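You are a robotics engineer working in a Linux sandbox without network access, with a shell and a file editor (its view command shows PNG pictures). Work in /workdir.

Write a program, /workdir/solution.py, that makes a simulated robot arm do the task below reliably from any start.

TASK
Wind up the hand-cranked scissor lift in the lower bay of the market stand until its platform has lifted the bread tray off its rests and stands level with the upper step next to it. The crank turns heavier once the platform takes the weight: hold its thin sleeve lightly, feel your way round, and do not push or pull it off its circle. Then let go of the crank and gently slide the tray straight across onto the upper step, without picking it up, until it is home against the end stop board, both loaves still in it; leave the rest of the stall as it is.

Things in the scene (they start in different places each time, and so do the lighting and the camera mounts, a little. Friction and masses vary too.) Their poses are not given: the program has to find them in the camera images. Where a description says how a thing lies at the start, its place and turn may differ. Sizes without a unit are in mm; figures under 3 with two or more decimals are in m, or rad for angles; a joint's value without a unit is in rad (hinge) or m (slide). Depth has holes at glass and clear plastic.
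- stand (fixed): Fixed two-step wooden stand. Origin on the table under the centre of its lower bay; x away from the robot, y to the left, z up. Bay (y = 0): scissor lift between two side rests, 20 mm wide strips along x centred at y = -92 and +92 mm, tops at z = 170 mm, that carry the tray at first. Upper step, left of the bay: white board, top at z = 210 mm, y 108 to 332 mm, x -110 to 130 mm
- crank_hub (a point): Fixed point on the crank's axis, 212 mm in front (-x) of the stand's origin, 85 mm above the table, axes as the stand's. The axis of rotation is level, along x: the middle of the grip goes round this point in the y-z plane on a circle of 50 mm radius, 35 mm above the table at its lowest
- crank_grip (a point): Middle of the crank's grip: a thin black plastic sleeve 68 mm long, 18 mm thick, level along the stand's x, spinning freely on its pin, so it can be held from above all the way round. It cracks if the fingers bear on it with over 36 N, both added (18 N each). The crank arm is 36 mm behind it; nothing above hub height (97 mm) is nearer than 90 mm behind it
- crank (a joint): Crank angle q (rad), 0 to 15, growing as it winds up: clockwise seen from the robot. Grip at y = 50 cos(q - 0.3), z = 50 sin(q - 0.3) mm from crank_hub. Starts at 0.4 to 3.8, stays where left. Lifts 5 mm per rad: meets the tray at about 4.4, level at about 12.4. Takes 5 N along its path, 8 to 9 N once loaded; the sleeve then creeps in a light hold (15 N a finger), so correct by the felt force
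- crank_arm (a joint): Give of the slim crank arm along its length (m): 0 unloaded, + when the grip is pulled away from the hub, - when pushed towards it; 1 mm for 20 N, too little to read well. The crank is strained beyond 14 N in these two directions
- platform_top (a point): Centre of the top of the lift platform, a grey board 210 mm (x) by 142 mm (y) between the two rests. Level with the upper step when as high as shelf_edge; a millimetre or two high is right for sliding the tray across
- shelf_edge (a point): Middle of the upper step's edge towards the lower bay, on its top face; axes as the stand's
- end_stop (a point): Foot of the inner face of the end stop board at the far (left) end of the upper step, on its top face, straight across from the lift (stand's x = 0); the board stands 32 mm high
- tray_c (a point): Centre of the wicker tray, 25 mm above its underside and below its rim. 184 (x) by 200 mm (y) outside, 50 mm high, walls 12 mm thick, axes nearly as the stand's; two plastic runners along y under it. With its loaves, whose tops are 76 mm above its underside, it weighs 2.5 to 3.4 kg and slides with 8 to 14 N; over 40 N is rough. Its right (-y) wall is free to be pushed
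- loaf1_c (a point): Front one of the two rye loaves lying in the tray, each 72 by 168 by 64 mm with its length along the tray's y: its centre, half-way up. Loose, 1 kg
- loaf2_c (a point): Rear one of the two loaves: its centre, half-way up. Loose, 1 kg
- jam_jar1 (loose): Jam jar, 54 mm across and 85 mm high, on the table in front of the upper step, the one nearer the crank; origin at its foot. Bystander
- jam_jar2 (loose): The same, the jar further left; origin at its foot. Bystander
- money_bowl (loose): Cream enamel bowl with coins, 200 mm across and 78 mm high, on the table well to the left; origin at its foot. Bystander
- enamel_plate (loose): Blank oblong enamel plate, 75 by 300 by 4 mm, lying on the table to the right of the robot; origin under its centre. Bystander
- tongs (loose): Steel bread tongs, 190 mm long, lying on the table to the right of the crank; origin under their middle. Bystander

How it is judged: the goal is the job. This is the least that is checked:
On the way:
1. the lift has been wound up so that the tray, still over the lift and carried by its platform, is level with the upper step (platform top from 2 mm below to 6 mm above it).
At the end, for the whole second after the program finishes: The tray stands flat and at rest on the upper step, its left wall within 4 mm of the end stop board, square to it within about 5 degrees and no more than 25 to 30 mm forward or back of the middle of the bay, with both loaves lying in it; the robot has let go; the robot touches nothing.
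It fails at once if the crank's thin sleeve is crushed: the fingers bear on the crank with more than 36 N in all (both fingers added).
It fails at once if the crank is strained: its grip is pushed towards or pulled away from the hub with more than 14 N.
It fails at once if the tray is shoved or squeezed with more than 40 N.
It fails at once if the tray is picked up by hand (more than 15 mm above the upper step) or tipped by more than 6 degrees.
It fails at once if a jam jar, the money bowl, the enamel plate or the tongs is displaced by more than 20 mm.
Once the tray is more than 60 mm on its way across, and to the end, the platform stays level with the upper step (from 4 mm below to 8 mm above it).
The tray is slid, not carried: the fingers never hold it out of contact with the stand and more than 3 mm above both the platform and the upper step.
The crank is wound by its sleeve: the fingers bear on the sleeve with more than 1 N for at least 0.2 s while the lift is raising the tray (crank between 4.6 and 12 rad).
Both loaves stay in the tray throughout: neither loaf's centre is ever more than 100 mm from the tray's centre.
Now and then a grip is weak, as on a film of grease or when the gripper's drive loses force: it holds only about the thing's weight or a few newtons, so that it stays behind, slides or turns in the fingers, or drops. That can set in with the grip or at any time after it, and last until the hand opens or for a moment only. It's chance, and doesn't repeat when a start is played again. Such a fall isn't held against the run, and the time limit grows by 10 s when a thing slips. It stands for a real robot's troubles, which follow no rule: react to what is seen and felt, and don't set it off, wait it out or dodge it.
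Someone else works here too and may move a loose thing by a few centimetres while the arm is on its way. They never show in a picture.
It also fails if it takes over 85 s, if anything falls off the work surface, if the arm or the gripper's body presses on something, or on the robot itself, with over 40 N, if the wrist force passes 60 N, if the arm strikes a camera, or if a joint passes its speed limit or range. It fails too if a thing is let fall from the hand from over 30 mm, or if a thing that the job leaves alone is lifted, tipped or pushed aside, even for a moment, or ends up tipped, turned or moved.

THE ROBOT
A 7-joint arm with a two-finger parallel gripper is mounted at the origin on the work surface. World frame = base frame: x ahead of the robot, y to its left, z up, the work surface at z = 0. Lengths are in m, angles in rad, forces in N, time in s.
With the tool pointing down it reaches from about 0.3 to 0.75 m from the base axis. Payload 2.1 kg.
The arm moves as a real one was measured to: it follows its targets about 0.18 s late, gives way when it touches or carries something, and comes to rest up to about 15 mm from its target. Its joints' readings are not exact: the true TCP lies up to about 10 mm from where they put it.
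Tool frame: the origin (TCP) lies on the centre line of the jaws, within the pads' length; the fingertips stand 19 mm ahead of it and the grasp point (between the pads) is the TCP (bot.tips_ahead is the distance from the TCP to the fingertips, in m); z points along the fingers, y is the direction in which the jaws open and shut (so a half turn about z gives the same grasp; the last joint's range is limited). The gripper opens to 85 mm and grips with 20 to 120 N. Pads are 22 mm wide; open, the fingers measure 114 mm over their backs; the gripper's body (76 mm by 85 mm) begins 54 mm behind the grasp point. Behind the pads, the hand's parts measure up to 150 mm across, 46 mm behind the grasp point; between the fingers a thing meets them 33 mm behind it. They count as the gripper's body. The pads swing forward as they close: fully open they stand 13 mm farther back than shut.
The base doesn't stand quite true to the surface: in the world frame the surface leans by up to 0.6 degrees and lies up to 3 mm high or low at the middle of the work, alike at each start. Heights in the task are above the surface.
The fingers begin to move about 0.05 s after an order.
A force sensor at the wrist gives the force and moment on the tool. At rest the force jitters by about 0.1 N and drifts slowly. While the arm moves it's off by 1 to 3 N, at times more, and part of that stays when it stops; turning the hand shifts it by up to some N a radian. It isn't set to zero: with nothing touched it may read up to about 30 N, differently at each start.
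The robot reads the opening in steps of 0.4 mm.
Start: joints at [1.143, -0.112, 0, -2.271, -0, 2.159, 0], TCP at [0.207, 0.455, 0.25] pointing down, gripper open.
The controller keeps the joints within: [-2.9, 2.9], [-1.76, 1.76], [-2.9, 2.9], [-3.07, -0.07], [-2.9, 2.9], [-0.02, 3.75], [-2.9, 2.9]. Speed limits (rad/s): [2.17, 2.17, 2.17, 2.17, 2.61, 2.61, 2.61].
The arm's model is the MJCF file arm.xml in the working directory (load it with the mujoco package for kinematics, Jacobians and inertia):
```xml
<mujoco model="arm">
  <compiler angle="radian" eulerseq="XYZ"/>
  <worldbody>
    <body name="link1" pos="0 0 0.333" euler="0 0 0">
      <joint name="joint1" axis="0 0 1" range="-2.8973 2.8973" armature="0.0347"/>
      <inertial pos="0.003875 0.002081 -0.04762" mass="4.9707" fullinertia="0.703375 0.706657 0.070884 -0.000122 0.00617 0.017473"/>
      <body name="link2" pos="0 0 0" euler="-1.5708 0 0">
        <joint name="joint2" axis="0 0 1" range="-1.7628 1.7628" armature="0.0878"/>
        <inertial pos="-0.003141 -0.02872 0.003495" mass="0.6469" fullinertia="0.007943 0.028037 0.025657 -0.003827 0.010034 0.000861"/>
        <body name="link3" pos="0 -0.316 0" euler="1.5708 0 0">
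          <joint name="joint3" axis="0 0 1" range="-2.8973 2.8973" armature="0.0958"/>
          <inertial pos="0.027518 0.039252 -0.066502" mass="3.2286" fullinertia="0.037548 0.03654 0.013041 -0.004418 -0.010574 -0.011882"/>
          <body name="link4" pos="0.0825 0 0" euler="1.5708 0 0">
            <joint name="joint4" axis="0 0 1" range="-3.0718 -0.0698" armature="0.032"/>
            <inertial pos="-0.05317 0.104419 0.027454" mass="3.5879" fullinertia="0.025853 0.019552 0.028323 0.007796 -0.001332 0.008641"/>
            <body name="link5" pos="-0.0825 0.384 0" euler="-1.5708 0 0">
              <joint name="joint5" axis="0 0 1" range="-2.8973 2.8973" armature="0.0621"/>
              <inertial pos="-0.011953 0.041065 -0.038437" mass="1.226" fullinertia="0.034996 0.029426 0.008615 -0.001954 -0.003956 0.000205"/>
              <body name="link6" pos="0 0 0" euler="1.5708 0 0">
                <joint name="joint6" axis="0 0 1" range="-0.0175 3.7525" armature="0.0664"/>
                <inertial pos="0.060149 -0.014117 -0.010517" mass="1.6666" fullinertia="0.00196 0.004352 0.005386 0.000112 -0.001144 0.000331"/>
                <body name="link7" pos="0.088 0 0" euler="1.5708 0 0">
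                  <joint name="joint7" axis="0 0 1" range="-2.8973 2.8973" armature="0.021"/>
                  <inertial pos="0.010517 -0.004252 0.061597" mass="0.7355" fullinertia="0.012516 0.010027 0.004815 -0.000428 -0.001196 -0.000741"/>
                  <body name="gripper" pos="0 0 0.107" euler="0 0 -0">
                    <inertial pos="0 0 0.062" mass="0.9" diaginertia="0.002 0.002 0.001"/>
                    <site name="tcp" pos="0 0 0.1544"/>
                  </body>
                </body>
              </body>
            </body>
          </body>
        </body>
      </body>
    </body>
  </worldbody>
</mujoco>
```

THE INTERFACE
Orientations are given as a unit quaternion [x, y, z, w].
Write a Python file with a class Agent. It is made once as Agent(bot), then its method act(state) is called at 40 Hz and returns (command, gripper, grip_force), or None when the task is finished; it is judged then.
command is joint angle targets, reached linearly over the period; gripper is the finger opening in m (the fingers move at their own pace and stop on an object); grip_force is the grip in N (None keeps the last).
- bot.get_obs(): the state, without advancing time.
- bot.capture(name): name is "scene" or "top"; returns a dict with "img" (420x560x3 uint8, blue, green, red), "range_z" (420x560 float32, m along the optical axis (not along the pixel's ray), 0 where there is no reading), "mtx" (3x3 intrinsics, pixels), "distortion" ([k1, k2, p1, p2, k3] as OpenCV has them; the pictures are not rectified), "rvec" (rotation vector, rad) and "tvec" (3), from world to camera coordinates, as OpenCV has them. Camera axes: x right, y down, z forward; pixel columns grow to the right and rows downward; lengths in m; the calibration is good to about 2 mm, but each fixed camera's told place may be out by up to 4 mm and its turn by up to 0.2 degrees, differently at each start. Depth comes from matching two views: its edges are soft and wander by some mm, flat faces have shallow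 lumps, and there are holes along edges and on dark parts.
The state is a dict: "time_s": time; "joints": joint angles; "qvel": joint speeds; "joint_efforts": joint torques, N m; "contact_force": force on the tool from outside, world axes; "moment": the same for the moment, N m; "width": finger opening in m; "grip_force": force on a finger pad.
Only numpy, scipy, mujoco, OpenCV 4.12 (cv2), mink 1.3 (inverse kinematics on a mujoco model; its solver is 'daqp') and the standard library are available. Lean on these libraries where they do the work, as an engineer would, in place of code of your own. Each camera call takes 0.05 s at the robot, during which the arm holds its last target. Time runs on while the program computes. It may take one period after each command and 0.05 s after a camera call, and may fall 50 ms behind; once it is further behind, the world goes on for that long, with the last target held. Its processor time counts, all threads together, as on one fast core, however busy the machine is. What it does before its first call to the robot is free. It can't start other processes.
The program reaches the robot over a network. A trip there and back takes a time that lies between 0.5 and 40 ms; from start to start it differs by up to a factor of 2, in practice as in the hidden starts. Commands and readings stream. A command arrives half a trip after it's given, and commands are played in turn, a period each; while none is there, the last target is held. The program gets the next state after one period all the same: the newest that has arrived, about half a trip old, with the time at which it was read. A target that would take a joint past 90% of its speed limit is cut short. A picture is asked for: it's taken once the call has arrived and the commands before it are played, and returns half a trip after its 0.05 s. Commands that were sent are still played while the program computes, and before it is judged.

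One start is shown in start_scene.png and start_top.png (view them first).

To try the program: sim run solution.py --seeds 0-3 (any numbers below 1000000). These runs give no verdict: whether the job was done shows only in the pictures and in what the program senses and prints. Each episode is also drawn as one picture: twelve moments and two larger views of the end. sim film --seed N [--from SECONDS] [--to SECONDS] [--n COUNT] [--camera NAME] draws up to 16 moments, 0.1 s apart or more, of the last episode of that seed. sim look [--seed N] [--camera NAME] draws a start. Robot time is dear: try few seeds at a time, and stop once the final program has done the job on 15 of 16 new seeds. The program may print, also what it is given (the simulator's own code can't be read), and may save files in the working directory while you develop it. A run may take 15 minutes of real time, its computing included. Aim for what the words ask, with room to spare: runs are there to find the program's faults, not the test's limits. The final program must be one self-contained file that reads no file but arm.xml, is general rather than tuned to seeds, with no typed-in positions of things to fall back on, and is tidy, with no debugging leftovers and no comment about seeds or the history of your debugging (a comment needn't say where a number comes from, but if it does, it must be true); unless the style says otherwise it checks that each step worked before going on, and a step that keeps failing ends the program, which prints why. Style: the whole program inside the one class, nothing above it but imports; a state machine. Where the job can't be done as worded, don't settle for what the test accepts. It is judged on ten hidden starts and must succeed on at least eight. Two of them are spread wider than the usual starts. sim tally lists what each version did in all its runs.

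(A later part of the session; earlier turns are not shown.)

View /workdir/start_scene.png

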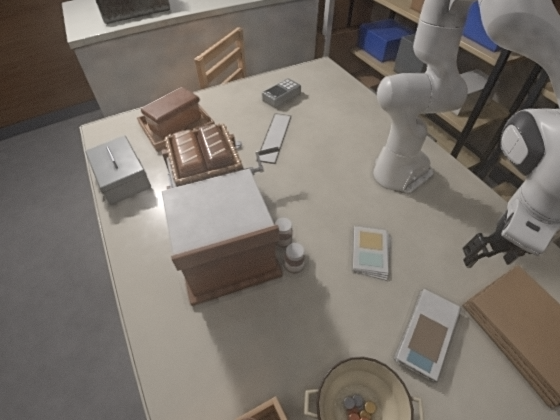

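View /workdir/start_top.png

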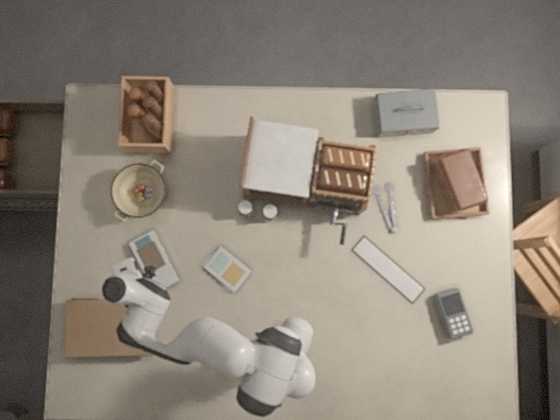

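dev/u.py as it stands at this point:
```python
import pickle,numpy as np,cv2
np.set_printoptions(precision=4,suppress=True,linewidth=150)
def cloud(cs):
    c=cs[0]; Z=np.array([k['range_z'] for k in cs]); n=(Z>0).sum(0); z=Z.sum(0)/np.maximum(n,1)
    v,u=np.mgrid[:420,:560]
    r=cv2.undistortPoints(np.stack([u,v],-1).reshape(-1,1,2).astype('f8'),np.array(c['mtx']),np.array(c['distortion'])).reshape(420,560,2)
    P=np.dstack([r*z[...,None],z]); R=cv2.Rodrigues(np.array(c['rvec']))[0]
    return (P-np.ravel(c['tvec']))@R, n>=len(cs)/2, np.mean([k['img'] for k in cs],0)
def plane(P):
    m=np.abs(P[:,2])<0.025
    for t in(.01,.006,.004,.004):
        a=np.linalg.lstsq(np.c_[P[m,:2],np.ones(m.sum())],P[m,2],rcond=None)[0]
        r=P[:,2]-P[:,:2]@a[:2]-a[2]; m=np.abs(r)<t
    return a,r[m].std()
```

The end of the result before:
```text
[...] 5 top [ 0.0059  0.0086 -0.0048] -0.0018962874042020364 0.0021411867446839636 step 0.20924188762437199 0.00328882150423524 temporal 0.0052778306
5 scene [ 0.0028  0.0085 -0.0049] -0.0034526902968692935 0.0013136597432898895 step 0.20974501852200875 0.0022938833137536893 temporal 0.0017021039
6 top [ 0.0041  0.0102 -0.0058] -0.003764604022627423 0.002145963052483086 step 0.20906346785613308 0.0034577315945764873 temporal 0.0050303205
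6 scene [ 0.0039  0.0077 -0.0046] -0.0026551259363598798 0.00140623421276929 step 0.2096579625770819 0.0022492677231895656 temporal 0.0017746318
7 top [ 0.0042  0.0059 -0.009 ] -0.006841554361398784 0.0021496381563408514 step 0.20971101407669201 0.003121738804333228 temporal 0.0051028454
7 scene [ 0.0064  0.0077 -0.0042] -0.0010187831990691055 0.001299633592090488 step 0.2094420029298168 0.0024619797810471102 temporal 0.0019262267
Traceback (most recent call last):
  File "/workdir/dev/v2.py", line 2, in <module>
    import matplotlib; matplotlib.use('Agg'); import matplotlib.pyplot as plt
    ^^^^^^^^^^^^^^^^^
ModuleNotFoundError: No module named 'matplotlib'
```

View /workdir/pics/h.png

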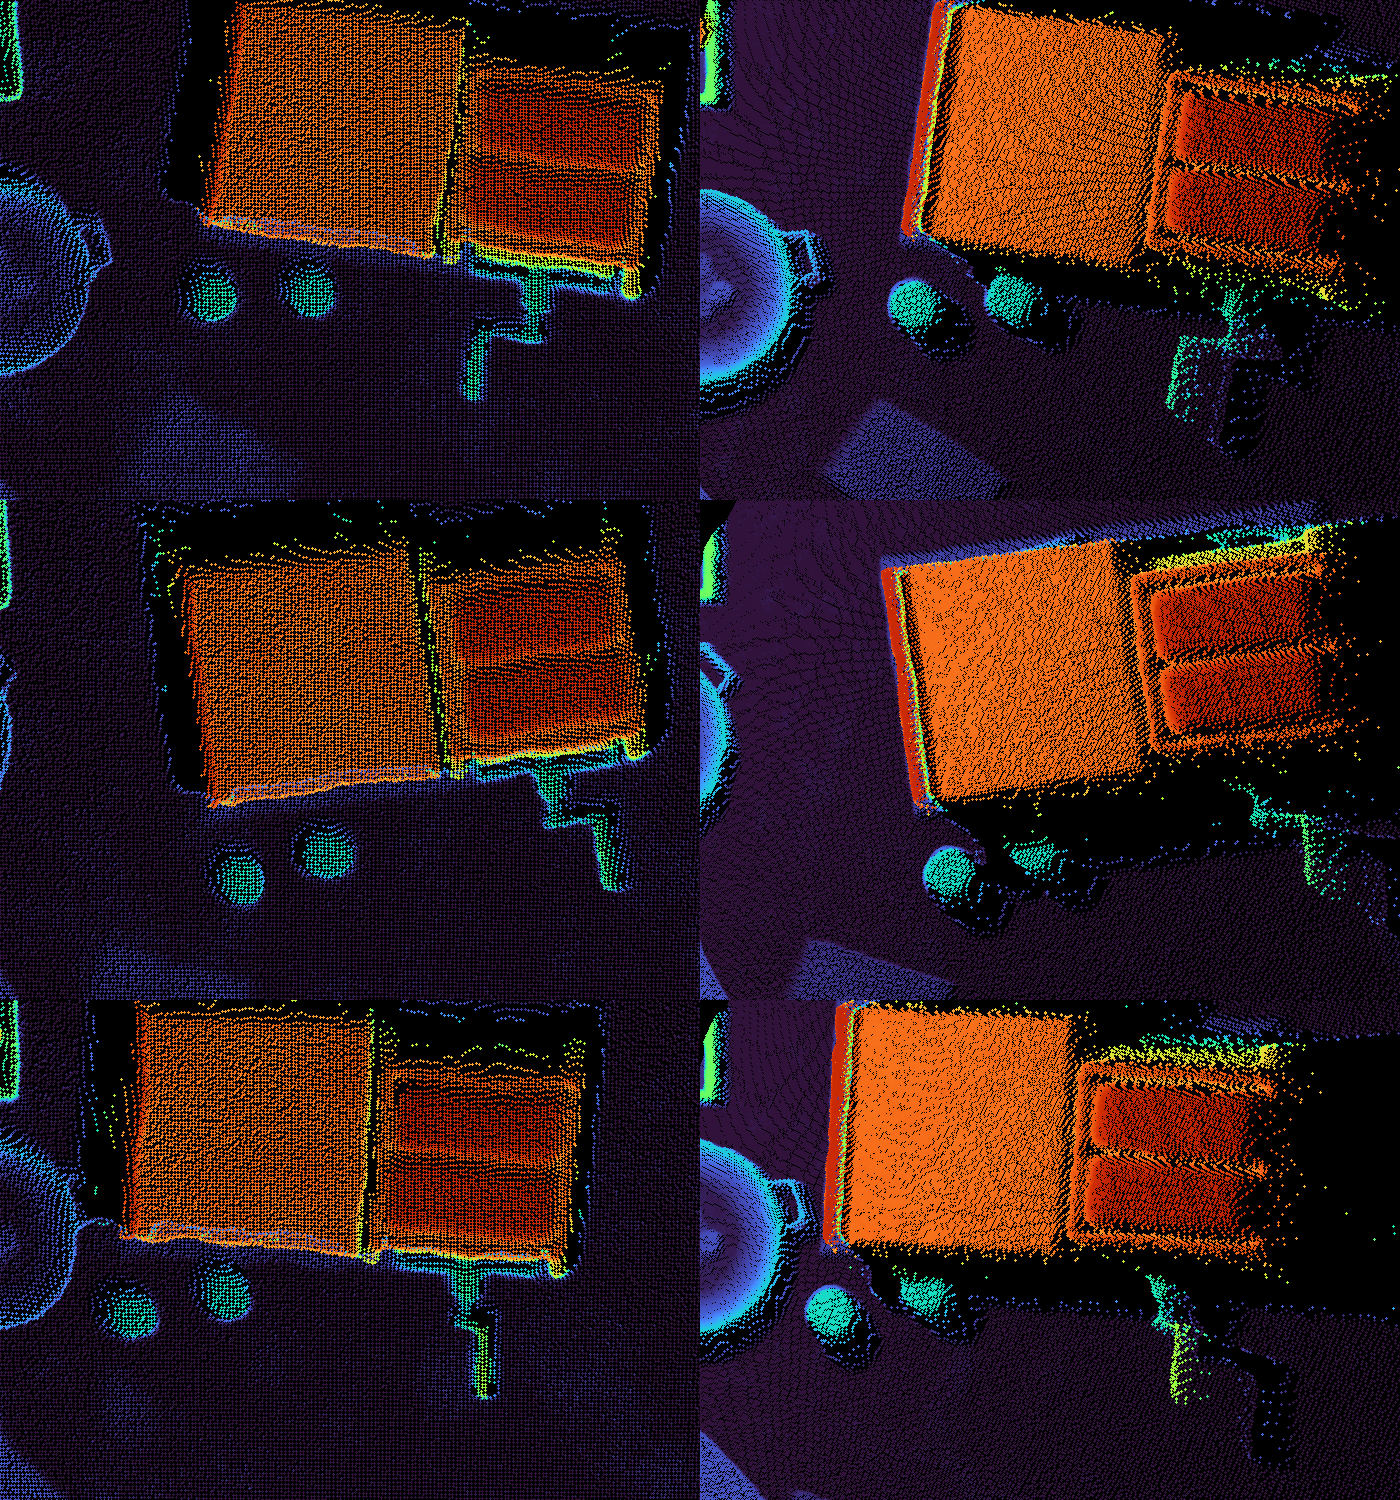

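```bash
cd /workdir; cat > dev/v3.py <<'E'
from u import *
def proj(c,P): return cv2.projectPoints(P.reshape(-1,3),np.array(c['rvec']),np.array(c['tvec']),np.array(c['mtx']),np.array(c['distortion']))[0].reshape(P.shape[:-1]+(2,)).astype('f4')
ims=[]
for k in range(8):
    d=pickle.load(open('data/c%02d.pkl'%k,'rb')); row=[]
    for n in('top','scene'):
        P,ok,im=cloud(d[n]); m=ok&(P[...,0]>.15)&(P[...,0]<.8)&(abs(P[...,1])<.55)
        a,s=plane(P[m]); h=P[...,2]-P[...,:2]@a[:2]-a[2]
        if n=='top':
            sat=(im.max(2)-im.min(2))/im.max(2)
            mk=(ok&(abs(h-.21)<.012)&(sat<.25)).astype('u1')
            mk=cv2.morphologyEx(mk,cv2.MORPH_CLOSE,np.ones((3,3)));mk=cv2.morphologyEx(mk,cv2.MORPH_OPEN,np.ones((7,7)))
            N,lab,st,_=cv2.connectedComponentsWithStats(mk); j=1+np.argmax(st[1:,4]); 
            r=cv2.minAreaRect(P[(lab==j)&ok&(abs(h-.21)<.012)][:,:2].astype('f4')); yaw=np.radians((r[2]+45)%90-45); print(k,r,np.sort(st[1:,4])[::-1])
            R=np.array([[np.cos(yaw),-np.sin(yaw)],[np.sin(yaw),np.cos(yaw)]]); o=np.array(r[0])-R@[.01,.22]
        X,Y=np.meshgrid(np.arange(.16,-.16,-.001),np.arange(.37,-.13,-.001),indexing='ij')
        W=np.dstack([X,Y])@R.T+o; W=np.dstack([W,W@a[:2]+a[2]+.21])
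        r=cv2.remap(im.astype('f4'),proj(d[n][0],W),None,cv2.INTER_CUBIC).clip(0,255).astype('u1')
        for x in(-.11,.13):
            for y in(.108,.332): cv2.drawMarker(r,(int((.37-y)*1000),int((.16-x)*1000)),(0,0,255),0,14)
        row.append(r)
    ims.append(np.hstack(row))
cv2.imwrite('pics/h.png',np.vstack([np.hstack(ims[i:i+2]) for i in range(0,8,2)]))
E
python dev/v3.py
```

View /workdir/pics/h.png

```text
0 ((0.6718178391456604, 0.11062759160995483), (0.22124631702899933, 0.23553358018398285), 81.64959716796875) [4275]
1 ((0.6637659668922424, 0.09006962180137634), (0.22150760889053345, 0.23582467436790466), 83.38153839111328) [4168]
2 ((0.6420056819915771, 0.007474884390830994), (0.2342720776796341, 0.2241421490907669), 1.1945170164108276) [4271]
3 ((0.6252260804176331, 0.13769415020942688), (0.2364521622657776, 0.2242748886346817), 7.121094703674316) [4211]
4 ((0.672772228717804, 0.08923487365245819), (0.21996022760868073, 0.23100067675113678), 83.15652465820312) [4038]
5 ((0.6595051288604736, 0.1321687549352646), (0.22392916679382324, 0.23507894575595856), 85.66975402832031) [4248]
6 ((0.6667602062225342, 0.19748058915138245), (0.22414374351501465, 0.23189455270767212), 86.27339935302734) [4237]
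7 ((0.66185462474823, 0.08706608414649963), (0.2214694768190384, 0.23854638636112213), 89.4735107421875) [4270]
/workdir/dev/v3.py:10: RuntimeWarning: invalid value encountered in divide
  sat=(im.max(2)-im.min(2))/im.max(2)
```

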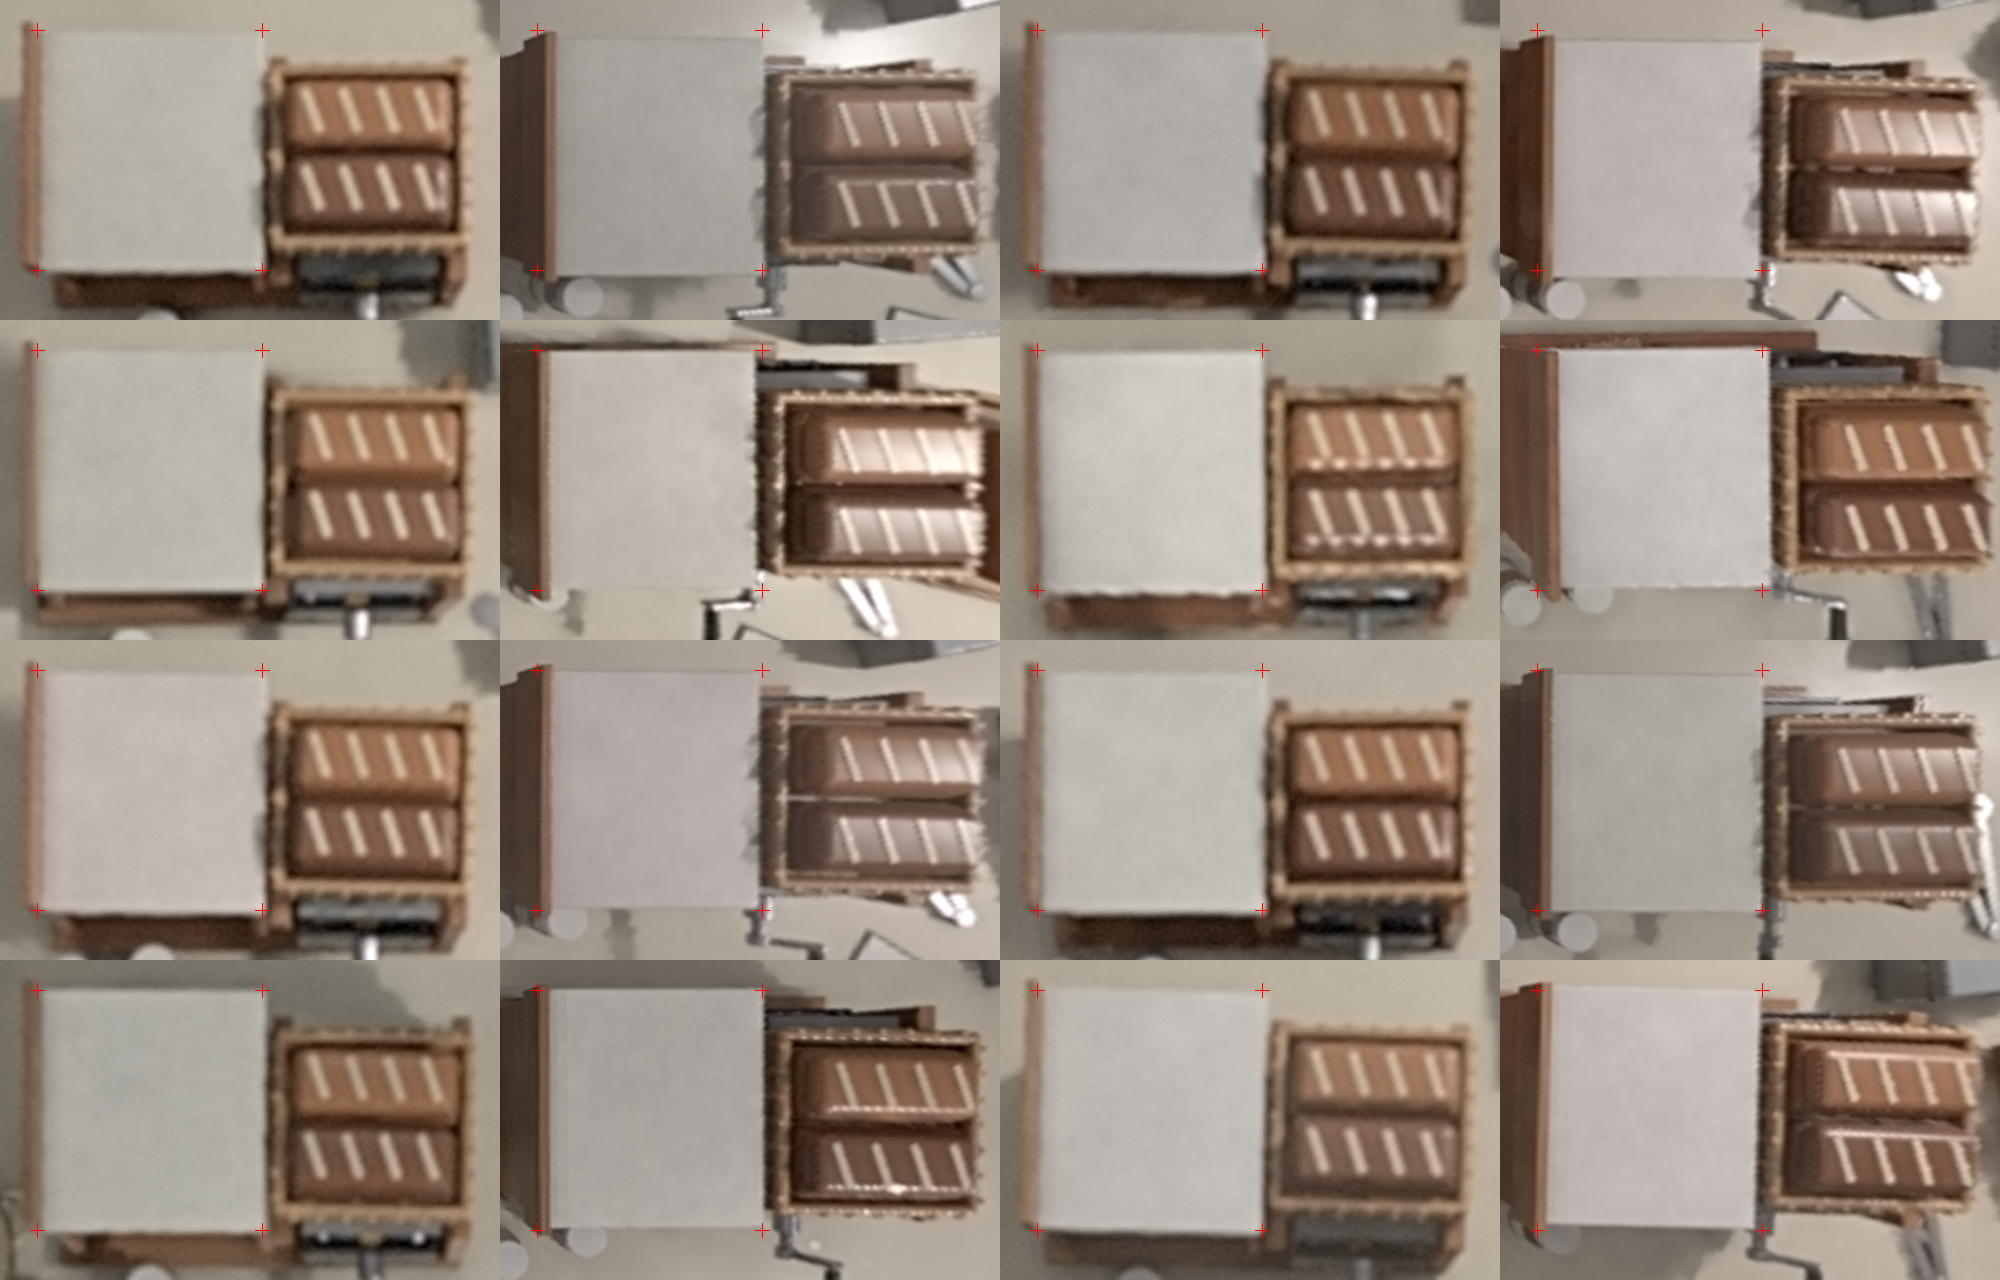

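```bash
cd /workdir; cat > dev/ident.py <<'E'
import numpy as np, pickle, mujoco, mink
from scipy.spatial.transform import Rotation as Ro
class Agent:
    def __init__(s,bot):
        s.bot=bot; s.m=mujoco.MjModel.from_xml_path('arm.xml'); s.c=mink.Configuration(s.m)
        s.t=mink.FrameTask('tcp','site',1,1); s.p=mink.PostureTask(s.m,1e-2); s.log=[]; s.g=s.run(); s.pics=[]
    def ik(s,p,R):
        s.t.set_target(mink.SE3.from_rotation_and_translation(mink.SO3.from_matrix(R),p))
        q=s.c.q.copy(); q[2]=0; s.p.set_target(q)
        for i in range(3): s.c.integrate_inplace(mink.solve_ik(s.c,[s.t,s.p],1,'daqp',1e-6),1)
        return s.c.q.copy()
    def run(s):
        s.c.update(s.st['joints']); T=s.c.get_transform_frame_to_world('tcp','site'); p0=T.translation(); R0=T.rotation().as_matrix(); print(R0)
        q0=s.c.q.copy(); R=np.diag([1.,-1,-1]); R=Ro.from_euler('y',-12,degrees=True).as_matrix()@R; p1=np.array([.36,-.12,.22])
        s.c.update(np.array([-.3,-.1,0,-2.4,0,2.4,-.3]))
        for i in range(5): q1=s.ik(p1,R)
        print(q1)
        for i in range(120):
            u=i/119; u=u**3*(10-15*u+6*u*u); yield q0+(q1-q0)*u,.085,20
        for f,w in((20,0),(15,0),(10,0),(30,0)):
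            for i in range(45): yield q1,w,f
            print(f,s.st['grip_force'],s.st['width'])
            if f==20: s.pics.append([s.bot.capture('scene'),s.bot.capture('top'),s.st])
            for i in range(15): yield q1,.02,f
        for w,n in((.6,420),(1.2,210)):
            for i in range(n):
                a=w*i/40; q=s.ik(p1+.05*np.array([0,np.sin(a),np.cos(a)-1]),R); yield q,.04,20
        for i in range(40): yield q,.04,20
        for d in ([.02,0,0],[0,0,0],[0,.02,0],[0,0,0],[0,0,-.02],[0,0,0]):
            q=s.ik(p1+d,R)
            for i in range(30): yield q,.04,20
    def act(s,st):
        s.st=st; r=next(s.g,None)
        if r is None: pickle.dump((s.log,s.pics),open('/workdir/dev/ident.pkl','wb'))
        else: s.log.append((st,r))
        return r
E
sim run dev/ident.py --seeds 0
```

```text
seed 0: ran (31.67 s)
  peaks (forces smoothed over 0.04 s; joint_speed as a share of its limit): {'wrist_N': 1.31, 'joint_speed': 0.43}
  printed:
    [[ 4.14869523e-01  9.09879920e-01 -1.34571506e-03]
     [ 9.09875177e-01 -4.14871705e-01 -2.93792408e-03]
     [-3.23145723e-03 -5.57757152e-06 -9.99994779e-01]]
    [-0.33848129 -0.58369653 -0.01341271 -2.85116641  0.10198678  2.46196905
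     -0.42350361]
    20 0.0 0.0
    15 0.0 0.0
    10 0.0 0.0
    30 0.0 0.0
seed 0 drawn, picture: /workdir/pics/film_9_0.png
1 run
```

```bash
cd /workdir; cat > dev/a1.py <<'E'
from u import *
import mujoco
log,pics=pickle.load(open('dev/ident.pkl','rb'))
m=mujoco.MjModel.from_xml_path('arm.xml'); d=mujoco.MjData(m)
def fk(q):
    d.qpos[:]=q; d.qvel[:]=0; mujoco.mj_forward(m,d); J=np.zeros((6,7)); mujoco.mj_jacSite(m,d,J[:3],J[3:],0); return d.site_xpos[0].copy(),J,d.qfrc_bias.copy()
g=lambda k:np.array([l[0][k] for l in log]); t=g('time_s');q=g('joints');v=g('qvel');tau=g('joint_efforts');F=g('contact_force');M=g('moment');c=np.array([l[1][0] for l in log])
P=np.array([fk(x)[0] for x in q]);C=np.array([fk(x)[0] for x in c]);G=np.array([fk(x)[2] for x in q]);J=np.array([fk(x)[1] for x in q])
for i in range(0,len(t),12): print(i,round(t[i],3),P[i],((C-P)[i]*1e3).round(1),F[i].round(1),M[i].round(3),round(log[i][0]['width'],4))
for lag in (1,2,3):
  print('lag',lag)
  I=np.arange(5,len(t))
  for j in range(7):
    A=np.c_[(c[I-lag]-q[I]),v[I,j],np.ones(len(I))]
    x=np.linalg.lstsq(A,(tau-G)[I,j],rcond=None)[0]; print(j,x.round(1),np.std(A@x-(tau-G)[I,j]).round(3))
s,tp,st=pics[0]
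cv2.imwrite('pics/zoom.png',np.hstack([cv2.resize(s['img'],None,fx=1.6,fy=1.6),cv2.resize(tp['img'],None,fx=1.6,fy=1.6)]))
E
python dev/a1.py
```

View /workdir/pics/film_9_0.png

View /workdir/pics/zoom.png

```text
0 0.0 [0.2073 0.4548 0.2487] [0. 0. 0.] [  3.4   6.4 -10.8] [ 0.154 -0.203 -0.076] 0.0853
12 0.3 [0.2073 0.4546 0.2479] [ 5.4 -3.5  0.8] [  3.1   6.3 -10.9] [ 0.165 -0.192 -0.07 ] 0.085
24 0.6 [0.2161 0.4498 0.247 ] [ 26.3 -20.7   1.7] [  2.1   6.8 -10.9] [ 0.212 -0.14  -0.066] 0.085
36 0.9 [0.2582 0.4224 0.2427] [ 40.2 -46.4   5.5] [  2.7   6.4 -11.4] [ 0.231 -0.165 -0.081] 0.085
48 1.2 [0.3254 0.3574 0.2413] [ 35.9 -70.8   4.9] [  5.9   8.1 -11.3] [ 0.168 -0.232 -0.065] 0.085
60 1.5 [0.3877 0.255  0.2394] [ 16.4 -83.9   2.3] [  6.6   7.4 -10.7] [ 0.035 -0.215 -0.065] 0.085
72 1.8 [0.4204 0.1328 0.2347] [ -7.5 -78.1   0.6] [  5.8   5.5 -10.9] [-0.109 -0.124 -0.086] 0.085
84 2.1 [0.417  0.0202 0.2283] [-20.8 -57.3   0.1] [ 6.8  3.6 -9.1] [-0.188  0.037 -0.099] 0.085
96 2.4 [ 0.3936 -0.0603  0.2218] [-19.3 -32.8   1.3] [  7.1   2.6 -11. ] [-0.132  0.169 -0.077] 0.085
108 2.7 [ 0.3716 -0.104   0.2172] [ -9.7 -12.6   3.2] [  7.    3.1 -10.9] [-0.103  0.265 -0.06 ] 0.085
120 3.0 [ 0.3621 -0.1182  0.2155] [-2.1 -1.8  4.5] [ 7.   2.  -9.9] [-0.033  0.261 -0.035] 0.085
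132 3.3 [ 0.3613 -0.1187  0.2154] [-1.3 -1.3  4.6] [  7.6   2.8 -10.1] [-0.001  0.232 -0.036] 0.0526
144 3.6 [ 0.3613 -0.1187  0.2155] [-1.3 -1.3  4.5] [  7.5   2.8 -10.1] [-0.014  0.235 -0.047] 0.0054
156 3.9 [ 0.3613 -0.1187  0.2155] [-1.3 -1.3  4.5] [  7.6   2.7 -10.2] [-0.012  0.236 -0.056] 0.0
168 4.317 [ 0.3613 -0.1187  0.2155] [-1.3 -1.3  4.5] [  7.6   2.9 -10.1] [-0.004  0.242 -0.042] 0.0014
180 4.617 [ 0.3613 -0.1187  0.2155] [-1.3 -1.2  4.5] [  7.5   2.7 -10.2] [ 0.007  0.25  -0.049] 0.0202
192 4.917 [ 0.3613 -0.1187  0.2155] [-1.3 -1.3  4.5] [  7.7   2.9 -10. ] [-0.007  0.251 -0.046] 0.0
204 5.217 [ 0.3613 -0.1187  0.2155] [-1.3 -1.2  4.5] [  7.6   2.7 -10. ] [-0.015  0.24  -0.043] 0.0
216 5.517 [ 0.3613 -0.1187  0.2155] [-1.3 -1.3  4.5] [  7.5   2.7 -10. ] [-0.021  0.257 -0.031] 0.0
228 5.817 [ 0.3613 -0.1187  0.2155] [-1.3 -1.2  4.5] [  7.7   2.8 -10. ] [-0.006  0.242 -0.043] 0.0014
240 6.117 [ 0.3613 -0.1187  0.2155] [-1.3 -1.3  4.5] [  7.6   2.8 -10.1] [-0.007  0.254 -0.045] 0.0202
252 6.417 [ 0.3613 -0.1188  0.2155] [-1.3 -1.2  4.5] [  7.5   2.8 -10.1] [-0.023  0.242 -0.033] 0.0
264 6.717 [ 0.3613 -0.1187  0.2155] [-1.3 -1.2  4.5] [  7.4   2.7 -10. ] [-0.028  0.265 -0.052] 0.0
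276 7.017 [ 0.3613 -0.1187  0.2155] [-1.3 -1.3  4.5] [  7.5   2.8 -10. ] [-0.007  0.234 -0.037] 0.0
288 7.317 [ 0.3613 -0.1187  0.2155] [-1.3 -1.3  4.5] [  7.5   2.7 -10. ] [-0.     0.242 -0.041] 0.0014
300 7.617 [ 0.3613 -0.1187  0.2155] [-1.3 -1.3  4.5] [ 7.5  2.8 -9.9] [-0.013  0.248 -0.043] 0.0202
312 7.917 [ 0.3613 -0.1187  0.2155] [-1.3 -1.3  4.5] [  7.5   2.9 -10. ] [ 0.007  0.252 -0.05 ] 0.0
324 8.217 [ 0.3614 -0.1187  0.2155] [-1.4 -1.3  4.5] [  7.6   2.7 -10. ] [-0.017  0.233 -0.054] 0.0
336 8.517 [ 0.3614 -0.1187  0.2155] [-1.3 -1.3  4.5] [  7.5   2.7 -10.1] [-0.024  0.256 -0.046] 0.0
348 8.817 [ 0.3614 -0.1187  0.2155] [-1.4 -1.2  4.5] [  7.5   2.8 -10.1] [-0.015  0.246 -0.054] 0.0014
360 9.117 [ 0.3614 -0.1188  0.2155] [-1.4 -1.2  4.5] [  7.6   2.7 -10.1] [-0.014  0.242 -0.05 ] 0.0202
372 9.417 [ 0.3614 -0.1171  0.2153] [-1.4  6.   3.9] [ 7.4  2.5 -9.8] [-0.036  0.242 -0.048] 0.04
384 9.717 [ 0.3599 -0.1127  0.2139] [ 0.1 10.3  2.9] [  7.    2.4 -10.2] [-0.042  0.254 -0.055] 0.04
396 10.017 [ 0.3596 -0.105   0.2112] [ 0.4 10.7  1.7] [  6.9   3.1 -10.4] [-0.024  0.262 -0.054] 0.04
408 10.317 [ 0.3598 -0.0964  0.207 ] [0.2 9.3 0.6] [ 7.3  2.3 -9.8] [-0.024  0.24  -0.047] 0.04
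420 10.617 [ 0.3595 -0.0888  0.2021] [ 0.5  7.9 -1.1] [ 7.6  2.4 -9.8] [-0.023  0.261 -0.04 ] 0.04
432 10.917 [ 0.3586 -0.0823  0.1969] [ 1.4  6.4 -3.3] [ 7.8  2.5 -9.9] [-0.004  0.264 -0.06 ] 0.04
444 11.217 [ 0.3572 -0.0773  0.1914] [ 2.8  4.9 -6.1] [  6.8   3.1 -10.5] [-0.028  0.288 -0.046] 0.04
456 11.517 [ 0.3561 -0.074   0.1848] [ 3.9  3.6 -8.2] [  7.2   2.7 -10. ] [-0.014  0.286 -0.061] 0.04
468 11.817 [ 0.3561 -0.0727  0.1759] [ 3.9  2.7 -8.3] [ 7.1  2.5 -9.7] [-0.019  0.272 -0.049] 0.04
480 12.117 [ 0.3562 -0.0731  0.1669] [ 3.8  1.8 -8.3] [ 7.5  2.7 -9.5] [ 0.013  0.296 -0.059] 0.04
492 12.417 [ 0.3565 -0.0741  0.1582] [ 3.5 -0.  -8.1] [ 6.7  3.4 -9.9] [-0.     0.284 -0.042] 0.04
504 12.717 [ 0.3571 -0.075   0.1499] [ 2.9 -3.4 -7.7] [ 7.1  2.6 -9.9] [ 0.002  0.28  -0.041] 0.04
516 13.017 [ 0.3581 -0.076   0.1423] [ 1.9 -8.1 -7.1] [ 7.8  2.3 -9.9] [ 0.005  0.269 -0.035] 0.04
528 13.317 [ 0.3581 -0.0809  0.1354] [  1.9 -10.   -6. ] [ 7.4  2.4 -9.7] [-0.001  0.302 -0.046] 0.04
540 13.617 [ 0.3571 -0.0878  0.1294] [  2.9 -10.9  -4.6] [  7.2   3.  -10.3] [ 0.015  0.298 -0.035] 0.04
552 13.917 [ 0.3556 -0.0951  0.1245] [  4.4 -11.9  -2.8] [ 6.9  2.5 -9.9] [-0.011  0.29  -0.042] 0.04
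564 14.217 [ 0.3534 -0.103   0.1211] [  6.6 -12.9  -0.9] [ 7.4  2.7 -9.9] [ 0.007  0.305 -0.031] 0.04
576 14.517 [ 0.3529 -0.1116  0.12  ] [  7.1 -13.3   0.2] [ 7.4  3.1 -9.5] [-0.002  0.307 -0.047] 0.04
588 14.817 [ 0.3535 -0.1209  0.1205] [  6.5 -12.9   1.5] [ 7.1  3.  -9.5] [ 0.002  0.294 -0.035] 0.04
600 15.117 [ 0.3545 -0.1304  0.1223] [  5.5 -11.8   2.8] [ 7.2  3.  -9.6] [ 0.003  0.314 -0.041] 0.04
612 15.417 [ 0.3556 -0.1396  0.1254] [  4.4 -10.2   4.4] [ 7.   2.5 -9.3] [ 0.016  0.332 -0.032] 0.04
624 15.717 [ 0.3563 -0.1474  0.1288] [ 3.7 -9.1  7. ] [ 7.6  2.9 -9.3] [ 0.031  0.311 -0.044] 0.04
636 16.017 [ 0.3574 -0.1542  0.1326] [ 2.6 -7.9 10.3] [ 7.1  2.6 -9.7] [ 0.007  0.327 -0.037] 0.04
648 16.317 [ 0.359  -0.1598  0.1368] [ 1.  -6.4 14.1] [ 7.3  2.8 -9.8] [-0.018  0.319 -0.048] 0.04
660 16.617 [ 0.3602 -0.1635  0.1439] [-0.2 -5.3 15.6] [  7.2   2.5 -10.1] [-0.011  0.321 -0.033] 0.04
672 16.917 [ 0.3609 -0.1652  0.1528] [-0.9 -4.8 15.5] [  7.5   2.5 -10.1] [-0.039  0.319 -0.029] 0.04
684 17.217 [ 0.3613 -0.1655  0.1618] [-1.3 -4.  15.6] [  7.4   2.5 -10.1] [-0.027  0.326 -0.05 ] 0.04
696 17.517 [ 0.3615 -0.1648  0.1706] [-1.5 -2.6 15.5] [  7.4   3.1 -10.5] [-0.035  0.35  -0.027] 0.04
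708 17.817 [ 0.3612 -0.1632  0.1791] [-1.2 -0.5 15.2] [ 7.4  2.6 -9.7] [-0.026  0.317 -0.047] 0.04
720 18.117 [ 0.3602 -0.1615  0.187 ] [-0.2  2.8 14.8] [  7.4   2.9 -10. ] [-0.032  0.329 -0.044] 0.04
732 18.417 [ 0.3589 -0.1589  0.1941] [ 1.1  6.5 14. ] [ 6.9  2.7 -9.5] [-0.051  0.34  -0.058] 0.04
744 18.717 [ 0.3596 -0.1521  0.2005] [ 0.4  7.1 12.9] [ 7.3  2.8 -9.6] [-0.019  0.345 -0.049] 0.04
756 19.017 [ 0.3606 -0.1447  0.2059] [-0.6  7.9 11.2] [  7.3   2.3 -10.1] [-0.036  0.311 -0.044] 0.04
768 19.317 [ 0.362  -0.1367  0.2103] [-2.   8.6  9.1] [  7.    2.4 -10. ] [-0.037  0.313 -0.04 ] 0.04
780 19.617 [ 0.3637 -0.1284  0.2135] [-3.7  8.4  6.5] [ 7.5  3.  -9.7] [-0.028  0.313 -0.045] 0.04
792 19.917 [ 0.3651 -0.118   0.2143] [-5.1 15.6  2.4] [ 7.3  2.  -9.4] [-0.072  0.306 -0.052] 0.04
804 20.217 [ 0.3634 -0.0992  0.2098] [-3.4 12.2 -2.2] [ 6.7  2.5 -9.4] [-0.042  0.29  -0.038] 0.04
816 20.517 [ 0.3607 -0.0841  0.2008] [-0.7  8.1 -7.2] [ 6.9  2.6 -9.5] [-0.035  0.246 -0.041] 0.04
828 20.817 [ 0.3579 -0.0739  0.1896] [  2.1   3.5 -13.1] [ 6.9  2.7 -9.8] [-0.017  0.289 -0.043] 0.04
840 21.117 [ 0.3565 -0.0704  0.1741] [  3.5  -0.9 -15.5] [ 7.9  3.3 -9.8] [-0.027  0.298 -0.029] 0.04
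852 21.417 [ 0.3568 -0.0724  0.1563] [  3.2  -6.  -14.1] [ 7.4  3.5 -9.3] [ 0.006  0.298 -0.036] 0.04
864 21.717 [ 0.358  -0.0768  0.1407] [  2.  -14.1 -11.4] [ 7.4  3.  -9.6] [ 0.016  0.272 -0.039] 0.04
876 22.017 [ 0.3564 -0.0895  0.128 ] [  3.6 -17.6  -6.3] [ 7.5  3.2 -9.9] [ 0.009  0.286 -0.039] 0.04
888 22.317 [ 0.3527 -0.1054  0.1204] [  7.3 -19.5  -0.2] [ 7.6  3.6 -9.6] [ 0.006  0.318 -0.034] 0.04
900 22.617 [ 0.3535 -0.1237  0.121 ] [  6.5 -18.4   4.2] [ 6.3  2.6 -9.4] [ 0.013  0.324 -0.035] 0.04
912 22.917 [ 0.3554 -0.1422  0.1262] [  4.6 -14.3   9.6] [ 7.1  3.  -9.1] [ 0.013  0.345 -0.034] 0.04
924 23.217 [ 0.3573 -0.1563  0.1336] [ 2.7 -9.9 17.2] [ 7.1  2.9 -9.6] [ 0.017  0.321 -0.052] 0.04
936 23.517 [ 0.3601 -0.1648  0.1457] [-0.1 -5.2 22.7] [  7.3   3.5 -10.2] [-0.019  0.301 -0.048] 0.04
948 23.817 [ 0.3616 -0.1661  0.1639] [-1.6 -1.3 22.2] [ 8.3  2.5 -9.8] [-0.026  0.311 -0.058] 0.04
960 24.117 [ 0.3612 -0.1632  0.1813] [-1.2  4.5 20.4] [ 7.6  3.2 -9.8] [-0.034  0.318 -0.04 ] 0.04
972 24.417 [ 0.3595 -0.157   0.1959] [ 0.5 12.1 17.4] [ 7.2  2.4 -9.3] [-0.057  0.323 -0.03 ] 0.04
984 24.717 [ 0.3615 -0.1423  0.2074] [-1.5 14.2 11.9] [ 6.4  2.4 -9.9] [-0.051  0.326 -0.024] 0.04
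996 25.017 [ 0.3647 -0.126   0.2145] [-4.7  5.4  5.5] [ 7.2  2.8 -9.7] [-0.005  0.314 -0.036] 0.04
1008 25.317 [ 0.3648 -0.1226  0.215 ] [-4.8  2.   5. ] [ 7.2  2.7 -9.7] [-0.05   0.329 -0.048] 0.04
1020 25.617 [ 0.3647 -0.1226  0.2149] [-4.7  2.   5.1] [ 7.5  2.8 -9.8] [-0.041  0.323 -0.069] 0.04
1032 25.917 [ 0.3647 -0.1226  0.2149] [15.3  2.6  5.1] [ 7.4  2.9 -9.8] [-0.039  0.303 -0.032] 0.04
1044 26.217 [ 0.3708 -0.1186  0.2177] [ 9.1 -1.4  2.3] [  7.2   3.2 -10. ] [-0.014  0.308 -0.033] 0.04
1056 26.517 [ 0.3718 -0.1184  0.2172] [ 8.1 -1.6  2.8] [ 7.   2.8 -9.8] [-0.043  0.326 -0.051] 0.04
1068 26.817 [ 0.3701 -0.1187  0.2161] [-10.1  -1.3   3.9] [ 6.7  2.6 -9.7] [-0.049  0.311 -0.043] 0.04
1080 27.117 [ 0.366  -0.1186  0.2145] [-5.9 -1.5  5.5] [  7.6   3.1 -10. ] [-0.039  0.294 -0.058] 0.04
1092 27.417 [ 0.3659 -0.1185  0.2148] [-5.9 18.5  5.2] [ 7.6  3.  -9.7] [-0.036  0.315 -0.06 ] 0.04
1104 27.717 [ 0.3654 -0.1038  0.2144] [-5.4  3.8  5.6] [  7.4   3.7 -10. ] [ 0.044  0.278 -0.016] 0.04
1116 28.017 [ 0.3645 -0.1026  0.215 ] [-4.5  2.6  5. ] [ 7.2  3.  -9.8] [-0.008  0.315 -0.026] 0.04
1128 28.317 [ 0.3629 -0.108   0.2151] [ -2.9 -12.    4.9] [ 7.   3.1 -9.6] [-0.063  0.301 -0.049] 0.04
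1140 28.617 [ 0.3607 -0.1147  0.2152] [-0.8 -5.3  4.9] [ 7.4  2.7 -9.7] [-0.042  0.303 -0.035] 0.04
1152 28.917 [ 0.3607 -0.1147  0.2152] [ -0.8  -5.3 -15.1] [ 7.4  2.7 -9.8] [-0.052  0.317 -0.041] 0.04
1164 29.217 [ 0.3578 -0.1149  0.2023] [ 2.2 -5.1 -2.2] [  7.5   2.2 -10.2] [-0.007  0.335 -0.064] 0.04
1176 29.517 [ 0.3576 -0.115   0.1999] [ 2.4 -5.   0.1] [ 7.3  3.  -9.6] [-0.033  0.284 -0.042] 0.04
1188 29.817 [ 0.3593 -0.1154  0.2035] [ 0.7 -4.6 16.5] [  7.4   3.6 -10. ] [-0.033  0.328 -0.036] 0.04
1200 30.117 [ 0.362  -0.1158  0.2118] [-2.  -4.2  8.2] [ 7.4  2.6 -9.5] [-0.047  0.299 -0.017] 0.04
lag 1
0 [56.1 -4.   8.9  6.2  2.4  3.6  5.2 -9.5 -0.2] 0.205
1 [  3.9  70.5  -2.6 -42.    8.4 -26.4   1.3  -7.8  -0.1] 0.311
2 [  1.  -11.6  31.6  18.    5.4  10.   11.   -0.8  -0.3] 0.288
3 [ -9.6 -31.4   5.1  77.5  -7.8  20.7   0.9  -5.2   0.2] 0.318
4 [ -0.5  -5.  -14.4   6.8  47.    2.    7.3  -3.9  -0. ] 0.083
5 [  1.7 -28.7   1.8  40.2  -3.   43.4  -3.5  -1.3  -0.1] 0.114
6 [ -1.4   3.5 -14.5  -2.5  10.7  -3.1  19.3  -1.8   0.1] 0.062
lag 2
0 [ 71.6  -6.4  18.6   7.8  -2.7   4.5  -0.8 -10.2  -0.2] 0.19
1 [  7.3  73.7  -2.  -44.6   7.  -25.9  -0.3  -8.1  -0. ] 0.272
2 [ 2.1 -9.8 43.4 15.8  4.1  8.5 10.  -2.6 -0.3] 0.271
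3 [ -9.9 -37.7   3.7  89.1  -7.   25.2   1.   -5.7   0.2] 0.279
4 [ -0.4  -3.8 -13.    5.3  47.    1.3   7.1  -3.6   0. ] 0.07
5 [  1.3 -27.9   1.7  39.5  -3.3  44.1  -3.3  -1.4  -0.1] 0.099
6 [ -0.6   2.8 -12.9  -2.1  10.2  -2.7  19.2  -1.8   0.1] 0.056
lag 3
0 [ 90.8  -9.2  31.7   9.9  -8.9   5.5  -8.4 -10.6  -0.2] 0.172
1 [ 12.1  77.7  -1.1 -48.2   5.1 -25.5  -2.5  -8.4   0. ] 0.22
2 [ 4.  -6.4 60.9 11.5  2.2  5.9  8.5 -5.2 -0.3] 0.244
3 [ -9.9 -45.4   1.4 103.2  -5.7  30.5   1.1  -6.3   0.1] 0.224
4 [ -0.4  -2.3 -11.2   3.5  46.8   0.6   6.9  -3.3   0. ] 0.056
5 [  0.8 -26.6   1.5  38.3  -3.6  44.7  -3.1  -1.6  -0. ] 0.079
6 [  0.5   2.  -10.8  -1.6   9.5  -2.3  18.9  -1.7   0.1] 0.049
```

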